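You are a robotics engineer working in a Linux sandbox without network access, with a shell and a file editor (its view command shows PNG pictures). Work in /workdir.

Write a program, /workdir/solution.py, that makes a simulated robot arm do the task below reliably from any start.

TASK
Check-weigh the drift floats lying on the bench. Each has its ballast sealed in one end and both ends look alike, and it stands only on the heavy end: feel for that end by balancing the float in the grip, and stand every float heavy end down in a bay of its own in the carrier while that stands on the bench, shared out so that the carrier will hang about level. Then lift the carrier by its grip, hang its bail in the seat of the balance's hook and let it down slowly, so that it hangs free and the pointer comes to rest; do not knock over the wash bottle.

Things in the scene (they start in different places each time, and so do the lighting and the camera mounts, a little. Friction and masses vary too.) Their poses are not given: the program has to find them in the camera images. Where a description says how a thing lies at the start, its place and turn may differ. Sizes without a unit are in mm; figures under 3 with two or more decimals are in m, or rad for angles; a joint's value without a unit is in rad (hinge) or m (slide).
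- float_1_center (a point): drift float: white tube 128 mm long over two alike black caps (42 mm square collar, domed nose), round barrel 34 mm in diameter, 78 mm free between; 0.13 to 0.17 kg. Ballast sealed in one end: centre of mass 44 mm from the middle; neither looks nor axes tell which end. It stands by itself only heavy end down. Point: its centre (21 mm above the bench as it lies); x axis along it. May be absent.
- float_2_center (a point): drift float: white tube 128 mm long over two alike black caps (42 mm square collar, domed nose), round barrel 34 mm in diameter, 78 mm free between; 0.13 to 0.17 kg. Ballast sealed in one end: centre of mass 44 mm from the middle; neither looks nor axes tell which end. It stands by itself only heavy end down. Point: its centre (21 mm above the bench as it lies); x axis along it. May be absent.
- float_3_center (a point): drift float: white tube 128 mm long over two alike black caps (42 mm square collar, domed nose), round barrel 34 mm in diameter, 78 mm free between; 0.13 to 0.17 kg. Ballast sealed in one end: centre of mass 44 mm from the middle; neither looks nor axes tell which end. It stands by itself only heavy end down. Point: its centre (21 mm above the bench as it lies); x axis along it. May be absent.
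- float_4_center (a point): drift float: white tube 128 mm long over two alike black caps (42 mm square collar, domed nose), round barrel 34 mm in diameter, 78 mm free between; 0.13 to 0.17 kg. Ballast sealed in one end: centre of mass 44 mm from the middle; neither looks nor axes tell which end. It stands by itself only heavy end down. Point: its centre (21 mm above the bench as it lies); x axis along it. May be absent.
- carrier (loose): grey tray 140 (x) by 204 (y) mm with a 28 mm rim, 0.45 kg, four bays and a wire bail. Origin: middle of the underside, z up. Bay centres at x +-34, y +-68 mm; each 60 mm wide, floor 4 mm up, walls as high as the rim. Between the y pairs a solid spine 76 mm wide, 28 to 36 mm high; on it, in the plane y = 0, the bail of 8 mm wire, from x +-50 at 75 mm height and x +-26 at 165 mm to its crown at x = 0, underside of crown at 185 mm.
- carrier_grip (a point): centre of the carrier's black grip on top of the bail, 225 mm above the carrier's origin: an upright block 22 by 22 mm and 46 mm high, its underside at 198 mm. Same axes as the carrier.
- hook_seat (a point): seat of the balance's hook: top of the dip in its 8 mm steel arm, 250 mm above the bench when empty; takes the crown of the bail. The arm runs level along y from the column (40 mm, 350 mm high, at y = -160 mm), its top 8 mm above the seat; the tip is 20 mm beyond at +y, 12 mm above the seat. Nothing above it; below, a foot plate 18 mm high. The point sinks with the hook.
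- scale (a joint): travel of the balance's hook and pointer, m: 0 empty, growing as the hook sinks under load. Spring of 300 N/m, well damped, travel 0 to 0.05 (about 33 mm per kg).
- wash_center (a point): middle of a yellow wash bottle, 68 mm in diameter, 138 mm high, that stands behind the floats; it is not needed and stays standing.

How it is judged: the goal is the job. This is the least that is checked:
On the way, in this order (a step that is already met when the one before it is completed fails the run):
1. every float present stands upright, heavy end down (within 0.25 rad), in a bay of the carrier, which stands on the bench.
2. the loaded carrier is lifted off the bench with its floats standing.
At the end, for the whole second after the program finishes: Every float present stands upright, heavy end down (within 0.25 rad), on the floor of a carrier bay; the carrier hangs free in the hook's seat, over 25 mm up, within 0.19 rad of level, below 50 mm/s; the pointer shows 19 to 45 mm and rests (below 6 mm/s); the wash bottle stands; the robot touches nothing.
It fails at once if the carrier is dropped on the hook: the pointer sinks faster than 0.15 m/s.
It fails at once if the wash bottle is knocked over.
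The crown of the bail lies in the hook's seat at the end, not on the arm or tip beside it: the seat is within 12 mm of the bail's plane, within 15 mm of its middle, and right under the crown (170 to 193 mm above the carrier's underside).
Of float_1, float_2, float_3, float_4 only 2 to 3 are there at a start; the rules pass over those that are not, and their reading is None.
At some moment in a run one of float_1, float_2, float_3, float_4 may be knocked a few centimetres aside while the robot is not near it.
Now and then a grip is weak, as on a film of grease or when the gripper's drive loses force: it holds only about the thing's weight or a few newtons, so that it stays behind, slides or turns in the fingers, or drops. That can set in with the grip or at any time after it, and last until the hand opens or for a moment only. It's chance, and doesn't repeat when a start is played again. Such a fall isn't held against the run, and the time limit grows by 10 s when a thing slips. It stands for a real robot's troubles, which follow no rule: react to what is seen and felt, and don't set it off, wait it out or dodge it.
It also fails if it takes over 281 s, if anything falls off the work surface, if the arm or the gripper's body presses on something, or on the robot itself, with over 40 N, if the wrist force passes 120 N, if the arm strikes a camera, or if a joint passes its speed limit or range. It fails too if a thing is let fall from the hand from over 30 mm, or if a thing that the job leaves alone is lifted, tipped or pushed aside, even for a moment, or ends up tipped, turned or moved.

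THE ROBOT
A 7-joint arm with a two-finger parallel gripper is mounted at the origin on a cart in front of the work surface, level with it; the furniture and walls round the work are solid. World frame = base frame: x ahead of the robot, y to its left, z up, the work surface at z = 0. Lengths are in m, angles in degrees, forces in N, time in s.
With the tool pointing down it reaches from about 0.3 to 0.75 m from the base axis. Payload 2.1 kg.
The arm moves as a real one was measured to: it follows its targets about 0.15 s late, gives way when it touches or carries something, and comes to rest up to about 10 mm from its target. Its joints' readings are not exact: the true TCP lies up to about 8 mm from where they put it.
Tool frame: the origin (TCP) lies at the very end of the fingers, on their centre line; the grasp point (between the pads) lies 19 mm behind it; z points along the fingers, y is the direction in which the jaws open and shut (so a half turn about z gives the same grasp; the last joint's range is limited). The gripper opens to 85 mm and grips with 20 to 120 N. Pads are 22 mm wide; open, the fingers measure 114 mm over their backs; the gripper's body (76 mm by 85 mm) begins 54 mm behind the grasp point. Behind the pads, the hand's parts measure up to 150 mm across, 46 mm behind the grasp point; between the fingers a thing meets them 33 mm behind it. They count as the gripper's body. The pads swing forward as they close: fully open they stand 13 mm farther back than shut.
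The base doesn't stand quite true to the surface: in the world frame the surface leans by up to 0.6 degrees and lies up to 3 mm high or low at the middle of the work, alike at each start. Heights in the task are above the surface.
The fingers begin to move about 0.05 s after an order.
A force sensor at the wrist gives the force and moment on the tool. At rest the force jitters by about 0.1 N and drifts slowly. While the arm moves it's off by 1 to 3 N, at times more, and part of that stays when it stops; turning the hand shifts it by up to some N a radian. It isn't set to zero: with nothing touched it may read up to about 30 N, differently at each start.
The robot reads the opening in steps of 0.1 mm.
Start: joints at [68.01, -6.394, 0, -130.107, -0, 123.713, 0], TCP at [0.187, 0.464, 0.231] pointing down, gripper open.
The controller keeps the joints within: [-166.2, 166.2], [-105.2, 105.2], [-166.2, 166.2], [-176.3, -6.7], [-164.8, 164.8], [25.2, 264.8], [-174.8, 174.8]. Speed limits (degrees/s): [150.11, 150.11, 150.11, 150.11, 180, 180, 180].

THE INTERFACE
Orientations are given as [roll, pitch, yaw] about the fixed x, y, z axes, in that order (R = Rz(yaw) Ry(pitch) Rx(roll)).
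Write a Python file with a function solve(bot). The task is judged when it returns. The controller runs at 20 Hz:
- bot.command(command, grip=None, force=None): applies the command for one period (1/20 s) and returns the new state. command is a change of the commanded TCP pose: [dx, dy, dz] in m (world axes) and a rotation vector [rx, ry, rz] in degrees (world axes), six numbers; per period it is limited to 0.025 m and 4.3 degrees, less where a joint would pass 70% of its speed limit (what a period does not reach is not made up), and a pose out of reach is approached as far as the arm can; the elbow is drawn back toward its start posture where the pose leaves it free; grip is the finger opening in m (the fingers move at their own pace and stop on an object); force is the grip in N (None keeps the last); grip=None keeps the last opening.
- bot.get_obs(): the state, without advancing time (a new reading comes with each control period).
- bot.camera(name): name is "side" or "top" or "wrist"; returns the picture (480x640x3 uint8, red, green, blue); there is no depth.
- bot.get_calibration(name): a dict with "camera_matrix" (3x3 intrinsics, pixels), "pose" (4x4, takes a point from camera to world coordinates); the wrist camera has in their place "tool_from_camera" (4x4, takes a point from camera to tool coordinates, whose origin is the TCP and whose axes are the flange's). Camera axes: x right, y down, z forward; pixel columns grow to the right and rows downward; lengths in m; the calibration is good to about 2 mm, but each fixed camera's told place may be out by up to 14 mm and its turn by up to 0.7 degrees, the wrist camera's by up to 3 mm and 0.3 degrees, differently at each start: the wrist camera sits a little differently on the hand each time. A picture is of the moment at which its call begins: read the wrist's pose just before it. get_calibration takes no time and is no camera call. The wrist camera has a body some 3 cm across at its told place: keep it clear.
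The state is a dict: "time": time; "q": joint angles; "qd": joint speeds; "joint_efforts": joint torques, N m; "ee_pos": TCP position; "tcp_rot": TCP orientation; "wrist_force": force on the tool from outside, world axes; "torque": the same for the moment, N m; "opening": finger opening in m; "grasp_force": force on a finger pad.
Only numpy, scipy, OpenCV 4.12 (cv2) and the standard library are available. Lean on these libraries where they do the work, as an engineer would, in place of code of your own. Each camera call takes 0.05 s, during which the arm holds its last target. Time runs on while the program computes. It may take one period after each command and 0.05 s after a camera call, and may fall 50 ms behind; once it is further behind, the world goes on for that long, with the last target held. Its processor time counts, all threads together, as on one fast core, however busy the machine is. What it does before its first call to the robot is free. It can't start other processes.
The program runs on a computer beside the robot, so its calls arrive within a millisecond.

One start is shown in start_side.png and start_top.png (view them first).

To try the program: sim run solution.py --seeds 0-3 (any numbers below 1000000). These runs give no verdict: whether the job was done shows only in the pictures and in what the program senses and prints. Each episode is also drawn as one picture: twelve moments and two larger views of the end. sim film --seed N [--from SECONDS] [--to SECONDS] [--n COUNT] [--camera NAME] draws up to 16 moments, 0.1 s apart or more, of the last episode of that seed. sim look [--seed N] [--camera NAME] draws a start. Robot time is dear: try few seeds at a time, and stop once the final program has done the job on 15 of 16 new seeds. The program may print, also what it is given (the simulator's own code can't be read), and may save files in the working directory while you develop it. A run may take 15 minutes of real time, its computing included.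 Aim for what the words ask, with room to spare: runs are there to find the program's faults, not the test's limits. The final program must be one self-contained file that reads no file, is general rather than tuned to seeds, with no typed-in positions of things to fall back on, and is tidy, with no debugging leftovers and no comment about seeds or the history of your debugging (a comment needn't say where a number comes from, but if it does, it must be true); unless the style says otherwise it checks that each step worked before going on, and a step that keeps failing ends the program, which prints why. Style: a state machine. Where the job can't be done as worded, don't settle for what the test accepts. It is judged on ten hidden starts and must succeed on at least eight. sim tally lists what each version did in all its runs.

View /workdir/start_side.png

View /workdir/start_top.png

```bash
cd /workdir; ls -la; sim --help; sim run --help; sim film --help; sim look --help; nproc; python3 -c "import numpy, scipy, cv2; print(numpy.__version__, scipy.__version__)"; python3 -c "import matplotlib"
```

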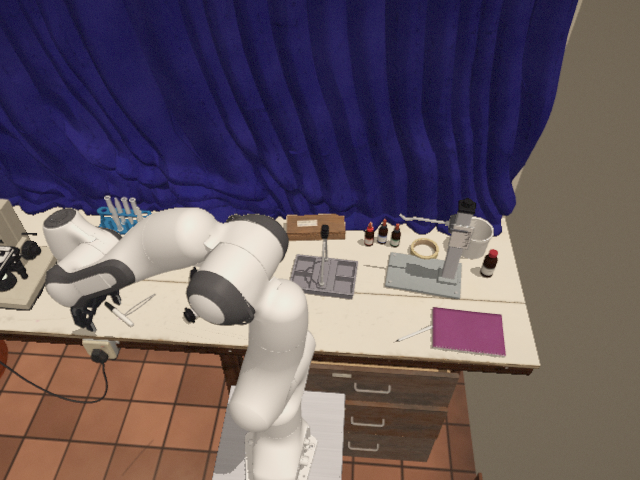

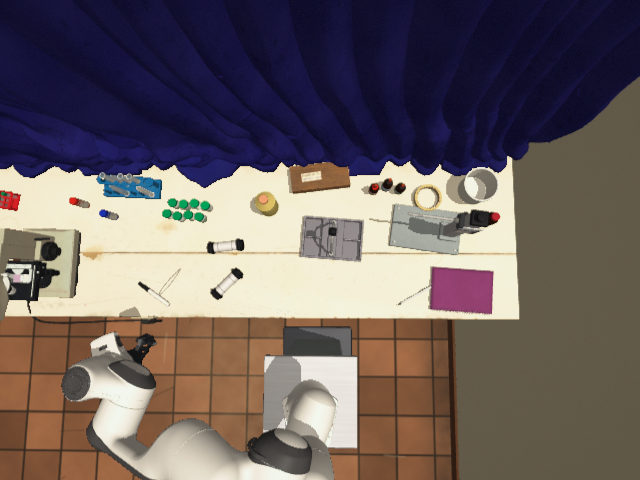

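```text
total 816
drwxr-xr-x  3 agent agent   4096 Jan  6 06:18 .
drwxr-xr-x 23 root  root    4096 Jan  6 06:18 ..
drwxr-xr-x  2 agent agent   4096 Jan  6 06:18 pics
-rw-r--r--  1 agent agent 453273 Jan  1  1970 start_side.png
-rw-r--r--  1 agent agent 366855 Jan  1  1970 start_top.png
usage: sim [-h] {run,look,film,tally} ...

positional arguments:
  {run,look,film,tally}

options:
  -h, --help            show this help message and exit
usage: sim run [-h] [--seeds SEEDS] [--film] program

positional arguments:
  program

options:
  -h, --help     show this help message and exit
  --seeds SEEDS
  --film
usage: sim film [-h] [--seed SEED] [--from START] [--to STOP] [--n N]
                [--camera CAMERA]

options:
  -h, --help       show this help message and exit
  --seed SEED
  --from START
  --to STOP
  --n N
  --camera CAMERA
usage: sim look [-h] [--seed SEED] [--camera CAMERA]

options:
  -h, --help       show this help message and exit
  --seed SEED
  --camera CAMERA
4
2.3.5 1.16.1
Traceback (most recent call last):
  File "<string>", line 1, in <module>
    import matplotlib
ModuleNotFoundError: No module named 'matplotlib'
```

```bash
cd /workdir; for s in 0 1 2 3 4 5 6 7; do sim look --seed $s --camera top; done; sim look --seed 0 --camera wrist; sim look --seed 0 ; ls pics
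```

```text
picture: /workdir/pics/look_1.png
picture: /workdir/pics/look_2.png
picture: /workdir/pics/look_3.png
picture: /workdir/pics/look_4.png
picture: /workdir/pics/look_5.png
picture: /workdir/pics/look_6.png
picture: /workdir/pics/look_7.png
picture: /workdir/pics/look_8.png
picture: /workdir/pics/look_9.png
picture: /workdir/pics/look_10.png
look_1.png
look_10.png
look_2.png
look_3.png
look_4.png
look_5.png
look_6.png
look_7.png
look_8.png
look_9.png
```

```bash
cd /workdir; mkdir -p dev; python3 -c "
import cv2,numpy as np
ims=[cv2.imread(f'pics/look_{i}.png') for i in range(1,9)]
print(ims[0].shape)
c=[cv2.resize(i[130:340,140:540],None,fx=2,fy=2,interpolation=cv2.INTER_CUBIC) for i in ims]
cv2.imwrite('dev/m.png',np.vstack([np.hstack(c[i:i+2]) for i in range(0,8,2)]))
"
```

View /workdir/dev/m.png

View /workdir/pics/look_9.png

```text
(480, 640, 3)
```

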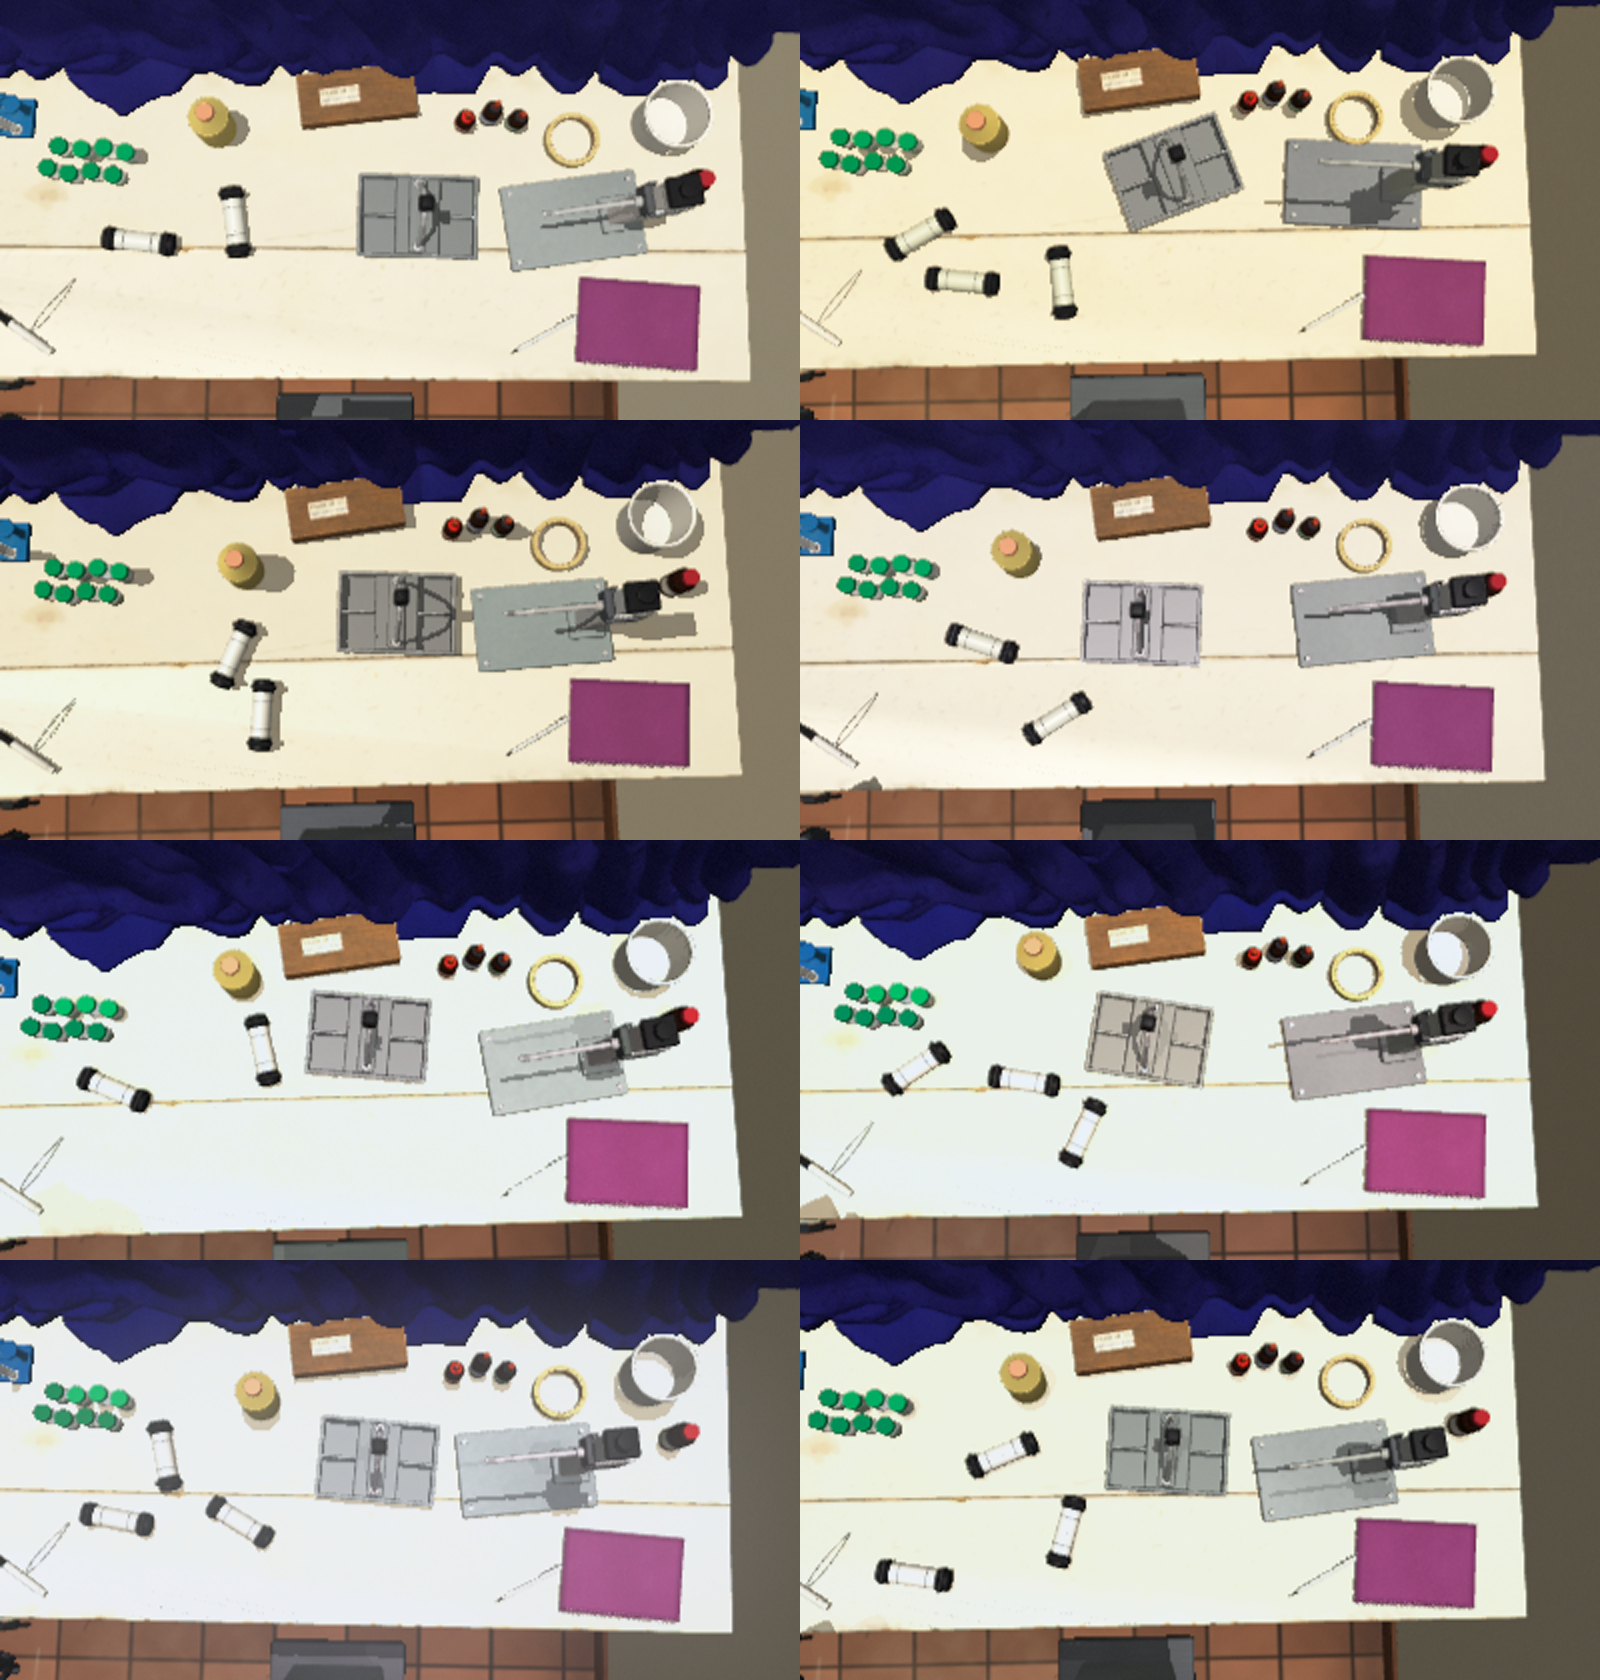

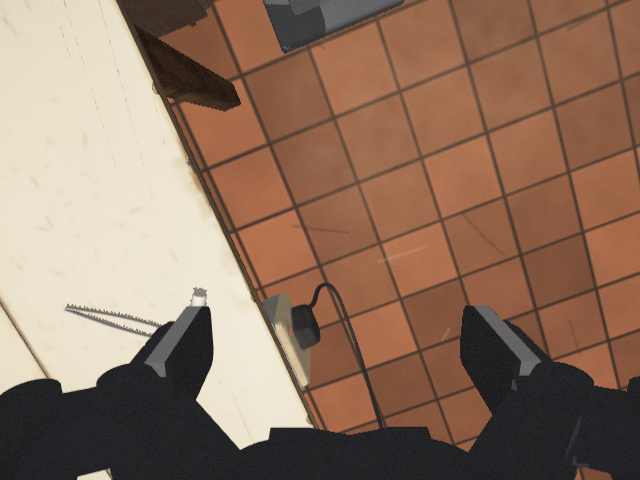

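```bash
cd /workdir; cat > dev/p0.py <<'E'
import numpy as np, cv2
np.set_printoptions(precision=4,suppress=True)
def solve(bot):
    print(bot.get_obs())
    for n in ['side','top','wrist']:
        print(n,bot.get_calibration(n))
E
sim run dev/p0.py --seeds 0-1
```

```text
seed 0: ran (1.3 s)
  peaks (forces smoothed over 0.04 s; joint_speed as a share of its limit): {'wrist_N': 0.05, 'joint_speed': 0.0}
  printed:
    {'time': 0.0, 'q': array([  68.0087,   -6.4356,    0.0027, -130.1588,   -0.    ,  123.7028,
              0.0026]), 'qd': array([-0.0981, -0.0379, -0.0809,  0.0008,  0.0427,  0.1527,  0.0011]), 'joint_efforts': array([  0.0688, -26.7119,   0.0047,  22.9296,   0.6618,   2.4254,
            -0.0123]), 'ee_pos': array([0.1871, 0.4633, 0.2313]), 'tcp_rot': array([179.9997,   0.0204,  68.0087]), 'wrist_force': array([  3.7639,   7.3184, -12.2638]), 'torque': array([ 0.1779, -0.2303, -0.0849]), 'grasp_force': 0.0, 'opening': 0.085386}
    side {'camera_matrix': array([[535.4745,   0.    , 314.7703],
           [  0.    , 535.4745, 245.3312],
           [  0.    ,   0.    ,   1.    ]]), 'pose': array([[ 0.0375, -0.723 ,  0.6898, -0.5928],
           [-0.9992, -0.0156,  0.0379, -0.1263],
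           [-0.0166, -0.6906, -0.723 ,  1.3218],
           [ 0.    ,  0.    ,  0.    ,  1.    ]])}
    top {'camera_matrix': array([[417.8336,   0.    , 320.6198],
           [  0.    , 417.8336, 236.78  ],
           [  0.    ,   0.    ,   1.    ]]), 'pose': array([[-0.003 , -0.9949,  0.101 ,  0.4235],
           [-1.    ,  0.0027, -0.0034, -0.0353],
           [ 0.0031, -0.101 , -0.9949,  1.4721],
           [ 0.    ,  0.    ,  0.    ,  1.    ]])}
    wrist {'camera_matrix': array([[412.7611,   0.    , 321.5321],
           [  0.    , 412.7611, 238.1188],
           [  0.    ,   0.    ,   1.    ]]), 'tool_from_camera': array([[ 0.0005,  0.9655,  0.2605, -0.0645],
           [-1.    ,  0.0005, -0.    ,  0.0045],
           [-0.0001, -0.2605,  0.9655, -0.1423],
           [ 0.    ,  0.    ,  0.    ,  1.    ]])}
seed 1: ran (1.3 s)
  peaks (forces smoothed over 0.04 s; joint_speed as a share of its limit): {'wrist_N': 0.05, 'joint_speed': 0.0}
  printed:
    {'time': 0.0, 'q': array([  68.0104,   -6.4341,    0.0003, -130.1605,    0.0005,  123.7073,
             -0.0007]), 'qd': array([-0.0842, -0.0026,  0.1004,  0.083 ,  0.0546,  0.0805,  0.0284]), 'joint_efforts': array([  0.0713, -26.6936,   0.0135,  22.9514,   0.6781,   2.4324,
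            -0.0126]), 'ee_pos': array([0.1871, 0.4633, 0.2312]), 'tcp_rot': array([-179.9996,    0.0191,   68.0111]), 'wrist_force': array([ 1.1131, -6.9168, -3.1608]), 'torque': array([-0.0749,  0.0176, -0.0823]), 'grasp_force': 0.0, 'opening': 0.085386}
    side {'camera_matrix': array([[535.4745,   0.    , 314.7703],
           [  0.    , 535.4745, 245.3312],
           [  0.    ,   0.    ,   1.    ]]), 'pose': array([[ 0.0302, -0.7364,  0.6759, -0.575 ],
           [-0.9995, -0.0206,  0.0221, -0.1221],
           [-0.0024, -0.6763, -0.7367,  1.346 ],
           [ 0.    ,  0.    ,  0.    ,  1.    ]])}
    top {'camera_matrix': array([[417.8336,   0.    , 320.6198],
           [  0.    , 417.8336, 236.78  ],
           [  0.    ,   0.    ,   1.    ]]), 'pose': array([[-0.019 , -0.9968,  0.0772,  0.4134],
           [-0.9998,  0.0188, -0.0032, -0.043 ],
           [ 0.0018, -0.0773, -0.997 ,  1.4613],
           [ 0.    ,  0.    ,  0.    ,  1.    ]])}
    wrist {'camera_matrix': array([[412.7611,   0.    , 321.5321],
           [  0.    , 412.7611, 238.1188],
           [  0.    ,   0.    ,   1.    ]]), 'tool_from_camera': array([[ 0.0005,  0.9655,  0.2605, -0.0645],
           [-1.    ,  0.0005, -0.    ,  0.0045],
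           [-0.0001, -0.2605,  0.9655, -0.1423],
           [ 0.    ,  0.    ,  0.    ,  1.    ]])}
2 run
```

```bash
cd /workdir; cat > dev/base.py <<'E'
import numpy as np, cv2, pickle
from scipy.spatial.transform import Rotation as Rot
np.set_printoptions(precision=4,suppress=True,linewidth=200)
def rot(yaw,pitch): return Rot.from_euler('xyz',[180,pitch,yaw],degrees=True)
class Arm:
    def __init__(s,bot):
        s.bot=bot; s.o=bot.get_obs(); s.c=np.r_[s.o['ee_pos'],s.o['tcp_rot'][2],0.]; s.log=[]; s.shots=[]
    def step(s,c,grip=None,force=None):
        d=np.r_[c[:3]-s.c[:3],(rot(*c[3:])*rot(*s.c[3:]).inv()).as_rotvec(degrees=True)]
        s.o=s.bot.command(d,grip,force); s.c=np.array(c,float); s.log.append((s.c,s.o))
    def wait(s,t,grip=None,force=None):
        for _ in range(int(t*20)): s.step(s.c,grip,force)
    def move(s,g,v=.25,w=50):
        g=np.array(g,float); a=s.c.copy()
        T=max(.4,1.5*np.linalg.norm(g[:3]-a[:3])/v,1.5*np.linalg.norm(g[3:]-a[3:])/w); n=int(T*20)+1
        for i in range(1,n+1):
            u=i/n; s.step(a+(g-a)*u*u*(3-2*u))
    def err(s):
        return (s.o['ee_pos']-s.c[:3])*1000,(Rot.from_euler('xyz',s.o['tcp_rot'],degrees=True)*rot(*s.c[3:]).inv()).as_rotvec(degrees=True)
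    def shot(s,name='wrist'):
        o=s.bot.get_obs(); cal=s.bot.get_calibration(name)
        if name=='wrist':
            T=np.eye(4); T[:3,:3]=Rot.from_euler('xyz',o['tcp_rot'],degrees=True).as_matrix(); T[:3,3]=o['ee_pos']; P=T@cal['tool_from_camera']
        else: P=cal['pose']
        s.shots.append(dict(name=name,img=s.bot.camera(name),K=cal['camera_matrix'],P=P,o=o)); return s.shots[-1]
    def save(s,tag):
        import os
        i=0
        while os.path.exists(f'/workdir/dev/{tag}_{i}.pk'): i+=1
        pickle.dump((s.shots,s.log),open(f'/workdir/dev/{tag}_{i}.pk','wb')); print('saved',tag,i)
E
cat dev/base.py > dev/p1.py; cat >> dev/p1.py <<'E'
def solve(bot):
    a=Arm(bot); a.shot('top'); a.shot('side')
    for g in [(.3,.42,.35,40,0),(.45,.25,.2,0,0),(.45,.25,.35,0,0),(.48,-.03,.35,0,0),(.55,0,.33,-90,0),(.55,-.08,.33,90,0),(.5,-.28,.42,0,0),(.58,-.24,.38,0,0),(.58,-.2,.38,-90,0),(.47,-.25,.33,0,-30)]:
        a.move(g); a.wait(.5); e1=a.err(); a.wait(.7); print(g,*e1,*a.err(),a.o['q'].round(0),a.o['wrist_force'],a.o['torque']); a.shot()
    a.save('s')
E
sim run dev/p1.py --seeds 2
python3 -c "
import pickle,cv2,numpy as np
s,l=pickle.load(open('dev/s_0.pk','rb'))
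c=[x['img'][...,::-1] for x in s[3:]]
cv2.imwrite('dev/m.png',np.vstack([np.hstack(c[i:i+3]) for i in range(0,9,3)]))
"
```

View /workdir/dev/m.png

```text
seed 2: ran (36.35 s)
  peaks (forces smoothed over 0.04 s; joint_speed as a share of its limit): {'wrist_N': 1.97, 'joint_speed': 0.36}
  printed:
    (0.3, 0.42, 0.35, 40, 0) [-1.0416  1.1697 -1.9841] [1.3162 0.0681 0.8419] [-1.0949  1.3447 -1.7394] [ 1.2763 -0.035   0.8042] [  59.   -9.   -5. -116.    0.  108.   14.] [ -0.4601  -2.9077 -10.5688] [ 0.1538  0.0888 -0.0317]
    (0.45, 0.25, 0.2, 0, 0) [-3.8862 -2.626   0.0105] [-0.6392  0.9678  0.9548] [-3.6433 -3.0066  0.1109] [-0.6865  0.927   0.9187] [  38.   -2.   -9. -129.   -1.  126.   28.] [ -0.6542  -2.9848 -10.3269] [ 0.2401 -0.0655 -0.0101]
    (0.45, 0.25, 0.35, 0, 0) [ 0.9974  1.5936 -0.7942] [ 0.7672 -0.6303  0.8601] [ 1.2084  1.1637 -0.6397] [ 0.6393 -0.715   0.8031] [  34.   -9.   -5. -115.   -1.  107.   29.] [ -0.8958  -3.0277 -10.5187] [ 0.2058 -0.0287 -0.0149]
    (0.48, -0.03, 0.35, 0, 0) [-0.8379  2.5615 -1.9603] [ 0.2796  0.1546 -0.6755] [-1.0941 -0.5372 -0.2663] [-0.5102 -0.0017 -0.5447] [   9.  -15.  -11. -121.   -4.  106.   -0.] [ -0.8047  -3.0042 -10.7011] [ 0.2285 -0.0662 -0.0044]
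    (0.55, 0, 0.33, -90, 0) [-7.3307 -2.9847 -1.0524] [-0.981   0.8573  1.1197] [-7.295  -2.9795 -0.9781] [-0.9802  0.848   1.0991] [   1.   -3.   -1. -111.   -1.  107.   89.] [ -1.4275  -2.544  -10.4703] [ 0.0412 -0.3056  0.0453]
    (0.55, -0.08, 0.33, 90, 0) [-7.0596 -0.487  -0.5916] [-0.8359  0.7758 -0.561 ] [-7.1194 -0.7519 -0.6017] [-0.8408  0.7795 -0.5609] [  -5.   -2.   -3. -110.   -1.  107.  -97.] [ -0.1895  -2.3564 -10.5982] [-0.0082  0.1343 -0.0395]
    (0.5, -0.28, 0.42, 0, 0) [-0.8291 -2.3003 -1.8372] [-1.3854 -0.4544  1.0612] [-0.7654 -2.1637 -1.9016] [-1.3464 -0.4624  1.035 ] [-23.   1.  -6. -93.  -1.  96. -30.] [ -0.7449  -3.0134 -10.4967] [ 0.2444 -0.0182 -0.0126]
    (0.58, -0.24, 0.38, 0, 0) [-0.6761  0.2523 -1.7269] [-0.5485  0.0672  1.022 ] [-0.6731  0.2407 -1.7279] [-0.5478  0.067   1.0055] [-21.  12.  -1. -85.  -0.  97. -23.] [ -0.8553  -3.2245 -10.7014] [ 0.2316 -0.0388 -0.0059]
    (0.58, -0.2, 0.38, -90, 0) [ 3.6854 -3.8287 -2.4962] [-0.559   0.5508  1.0091] [ 3.6903 -3.8504 -2.5156] [-0.5611  0.5518  0.9605] [-17.  11.  -2. -87.  -0.  97.  70.] [ -1.3391  -2.7608 -10.4409] [ 0.027  -0.294   0.0383]
    (0.47, -0.25, 0.33, 0, -30) [-1.4871 -1.9803 -4.8603] [ 0.2274  1.996  -0.2042] [-0.0903  0.6015 -3.7703] [0.5031 1.5857 0.0525] [ -14.  -22.  -18. -140.   14.  142.  -41.] [ -1.1702  -3.1473 -10.5377] [0.1987 0.5389 0.0047]
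    saved s 0
seed 2 drawn, picture: /workdir/pics/film_3_2.png
1 run
```

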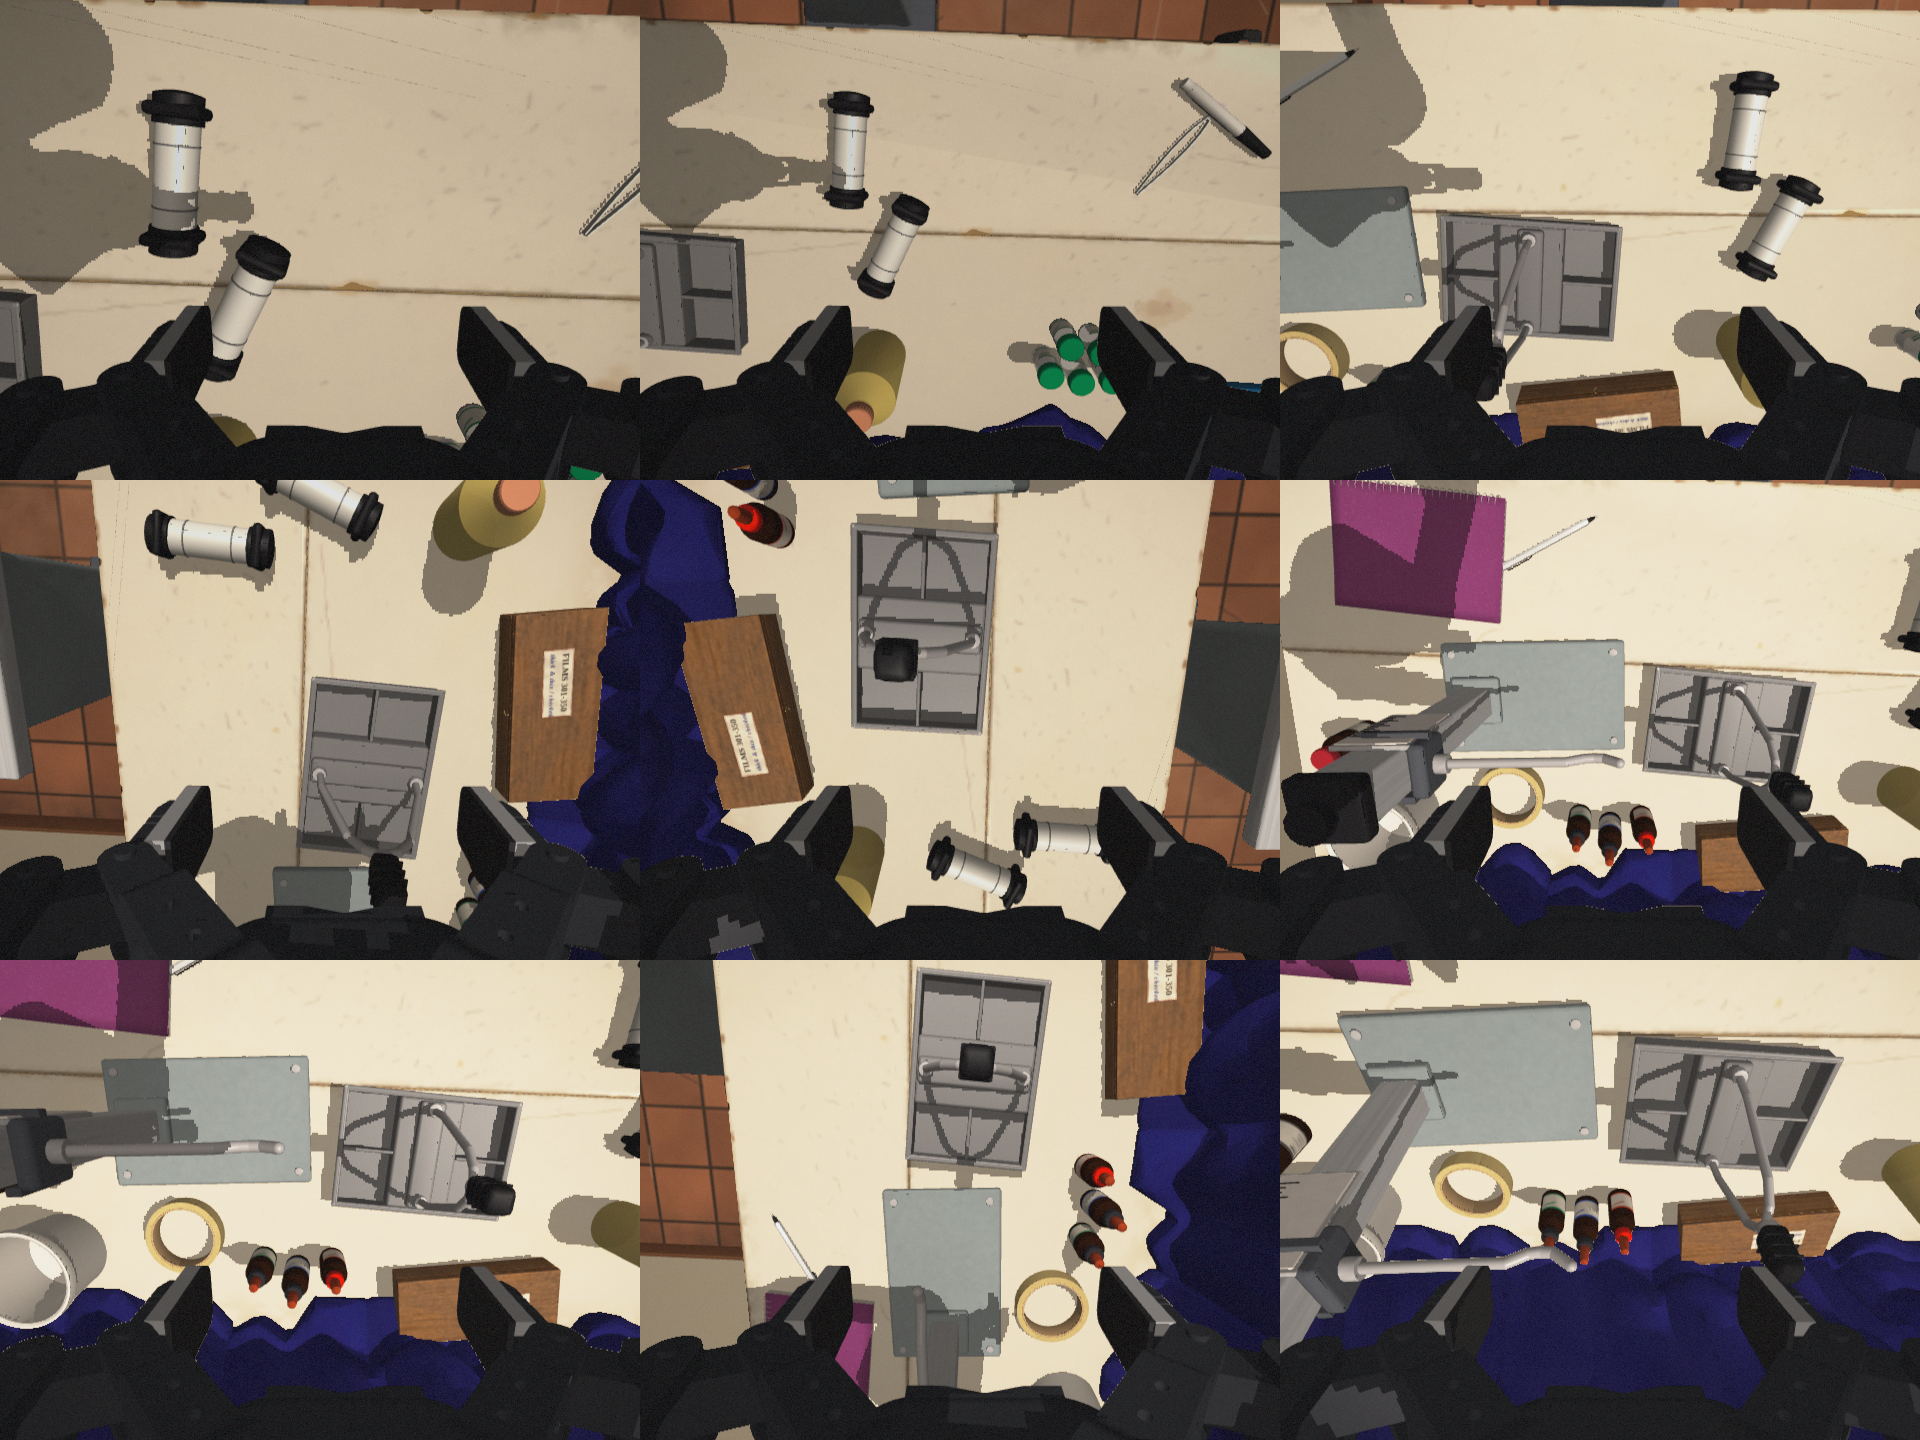

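```bash
cd /workdir; python3 -c "
import pickle,cv2,numpy as np
s,l=pickle.load(open('dev/s_0.pk','rb'))
def g(i): return (255*(i/255.)**.55).astype(np.uint8)
a=cv2.resize(g(s[3]['img'][70:390,110:330,::-1]),None,fx=3,fy=3,interpolation=cv2.INTER_CUBIC)
b=cv2.resize(s[7]['img'][20:260,180:380,::-1],None,fx=4,fy=4,interpolation=cv2.INTER_CUBIC)
cv2.imwrite('dev/m.png',np.hstack([a,b]))
# FK offset
def fk(q):
    q=np.radians(q);T=np.eye(4)
    for a,d,al,t in zip([0,0,0,.0825,-.0825,0,.088],[.333,0,.316,0,.384,0,.107],np.pi/2*np.array([0,-1,1,1,-1,1,1]),q):
        ca,sa,c,s_=np.cos(al),np.sin(al),np.cos(t),np.sin(t)
        T=T@np.array([[c,-s_,0,a],[s_*ca,c*ca,-sa,-d*sa],[s_*sa,c*sa,ca,d*ca],[0,0,0,1]])
    return T
for x in s[::3]:
    T=fk(x['o']['q']);print(T[:3,:3].T@(x['o']['ee_pos']-T[:3,3]))
np.set_printoptions(precision=3,suppress=True,linewidth=200)
for c,o in l[85:150:2]: print(round(o['time'],2),c,(o['ee_pos']-c[:3])*1000,o['wrist_force'],o['torque'])
"
```

View /workdir/dev/m.png

View /workdir/pics/film_3_2.png

```text
[ 1.21024414e-16 -6.91909790e-16  1.73400000e-01]
[-1.83475394e-16 -6.12658567e-16  1.73400000e-01]
[-5.57072726e-16 -9.00368757e-17  1.73400000e-01]
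[ 2.02694392e-16 -3.05675648e-16  1.73400000e-01]
4.45 [0.45 0.25 0.2  0.   0.  ] [-3.889 -2.641 -0.012] [ -0.723  -2.818 -10.366] [ 0.246 -0.061 -0.   ]
4.55 [0.45 0.25 0.2  0.   0.  ] [-3.886 -2.626  0.011] [ -0.649  -2.912 -10.377] [ 0.248 -0.068 -0.013]
4.65 [0.45 0.25 0.2  0.   0.  ] [-3.781 -2.839  0.006] [ -0.59   -3.097 -10.318] [ 0.246 -0.065 -0.008]
4.75 [0.45 0.25 0.2  0.   0.  ] [-3.685 -2.956  0.055] [ -0.682  -2.983 -10.37 ] [ 0.24  -0.067 -0.007]
4.85 [0.45 0.25 0.2  0.   0.  ] [-3.686 -2.967  0.068] [ -0.592  -2.961 -10.422] [ 0.248 -0.068  0.001]
4.95 [0.45 0.25 0.2  0.   0.  ] [-3.708 -2.931  0.081] [ -0.711  -2.922 -10.418] [ 0.243 -0.06  -0.014]
5.05 [0.45 0.25 0.2  0.   0.  ] [-3.675 -2.965  0.102] [ -0.73   -2.98  -10.321] [ 0.241 -0.068  0.004]
5.15 [0.45 0.25 0.2  0.   0.  ] [-3.666 -2.969  0.113] [ -0.691  -3.045 -10.377] [ 0.244 -0.061 -0.011]
5.25 [0.45 0.25 0.2  0.   0.  ] [-3.643 -3.007  0.111] [ -0.654  -2.985 -10.327] [ 0.24  -0.065 -0.01 ]
5.4 [0.45  0.25  0.205 0.    0.   ] [-3.598 -3.054 -4.997] [ -0.694  -2.978 -10.36 ] [ 0.243 -0.063  0.   ]
5.5 [0.45  0.25  0.219 0.    0.   ] [ -3.146  -2.77  -18.248] [ -1.567  -3.287 -11.201] [ 0.217 -0.018 -0.004]
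5.6 [0.45  0.25  0.239 0.    0.   ] [  0.997  -0.321 -32.69 ] [ -1.08   -2.264 -11.59 ] [ 0.234 -0.05  -0.001]
5.7 [0.45  0.25  0.263 0.    0.   ] [  5.69    2.738 -41.899] [ -0.071  -2.842 -12.12 ] [ 0.248 -0.066 -0.002]
5.8 [0.45  0.25  0.287 0.    0.   ] [  7.353   4.315 -43.435] [  0.041  -2.787 -11.785] [ 0.246 -0.053 -0.001]
5.9 [0.45  0.25  0.311 0.    0.   ] [  6.946   4.676 -38.774] [  0.093  -4.251 -10.294] [ 0.219 -0.045 -0.014]
6.0 [0.45  0.25  0.331 0.    0.   ] [  5.348   4.123 -30.952] [ -1.024  -3.563 -10.123] [ 0.197 -0.014 -0.015]
6.1 [0.45  0.25  0.345 0.    0.   ] [  3.619   3.405 -21.41 ] [-1.368 -3.063 -9.877] [ 0.184 -0.011 -0.006]
6.2 [0.45 0.25 0.35 0.   0.  ] [ 2.683  2.902 -9.835] [-0.654 -2.753 -9.671] [ 0.191 -0.013 -0.012]
6.3 [0.45 0.25 0.35 0.   0.  ] [ 2.394  2.69  -1.217] [-0.402 -3.248 -9.565] [ 0.212 -0.028 -0.015]
6.4 [0.45 0.25 0.35 0.   0.  ] [1.532 2.168 0.078] [ -0.989  -3.252 -10.868] [ 0.204 -0.016 -0.008]
6.5 [0.45 0.25 0.35 0.   0.  ] [ 1.031  1.779 -0.42 ] [ -0.835  -3.197 -10.748] [ 0.216 -0.037 -0.013]
6.6 [0.45 0.25 0.35 0.   0.  ] [ 0.999  1.636 -0.724] [ -0.913  -3.222 -10.707] [ 0.203 -0.034 -0.001]
6.7 [0.45 0.25 0.35 0.   0.  ] [ 0.997  1.594 -0.794] [ -0.738  -3.041 -10.611] [ 0.202 -0.031 -0.009]
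6.8 [0.45 0.25 0.35 0.   0.  ] [ 1.05   1.52  -0.743] [ -0.671  -3.009 -10.631] [ 0.208 -0.032 -0.001]
6.9 [0.45 0.25 0.35 0.   0.  ] [ 1.091  1.435 -0.755] [ -0.776  -3.036 -10.579] [ 0.22  -0.027 -0.007]
7.0 [0.45 0.25 0.35 0.   0.  ] [ 1.129  1.352 -0.706] [ -0.707  -2.996 -10.604] [ 0.206 -0.03  -0.003]
7.1 [0.45 0.25 0.35 0.   0.  ] [ 1.147  1.318 -0.709] [ -0.859  -3.033 -10.53 ] [ 0.212 -0.036 -0.008]
7.2 [0.45 0.25 0.35 0.   0.  ] [ 1.188  1.261 -0.682] [ -0.782  -3.117 -10.51 ] [ 0.22  -0.028 -0.011]
7.3 [0.45 0.25 0.35 0.   0.  ] [ 1.197  1.231 -0.668] [ -0.788  -3.015 -10.544] [ 0.209 -0.032 -0.008]
7.4 [0.45 0.25 0.35 0.   0.  ] [ 1.208  1.164 -0.64 ] [ -0.896  -3.028 -10.519] [ 0.206 -0.029 -0.015]
7.55 [0.45  0.247 0.35  0.    0.   ] [ 0.952  3.862 -0.62 ] [ -0.826  -2.925 -10.499] [ 0.215 -0.022 -0.004]
7.65 [0.451 0.239 0.35  0.    0.   ] [ 0.348 10.918 -0.724] [ -1.097  -2.707 -10.465] [ 0.257 -0.01  -0.013]
7.75 [0.452 0.227 0.35  0.    0.   ] [ 0.337 19.259 -0.996] [ -1.097  -2.323 -11.063] [ 0.269 -0.018 -0.01 ]
```

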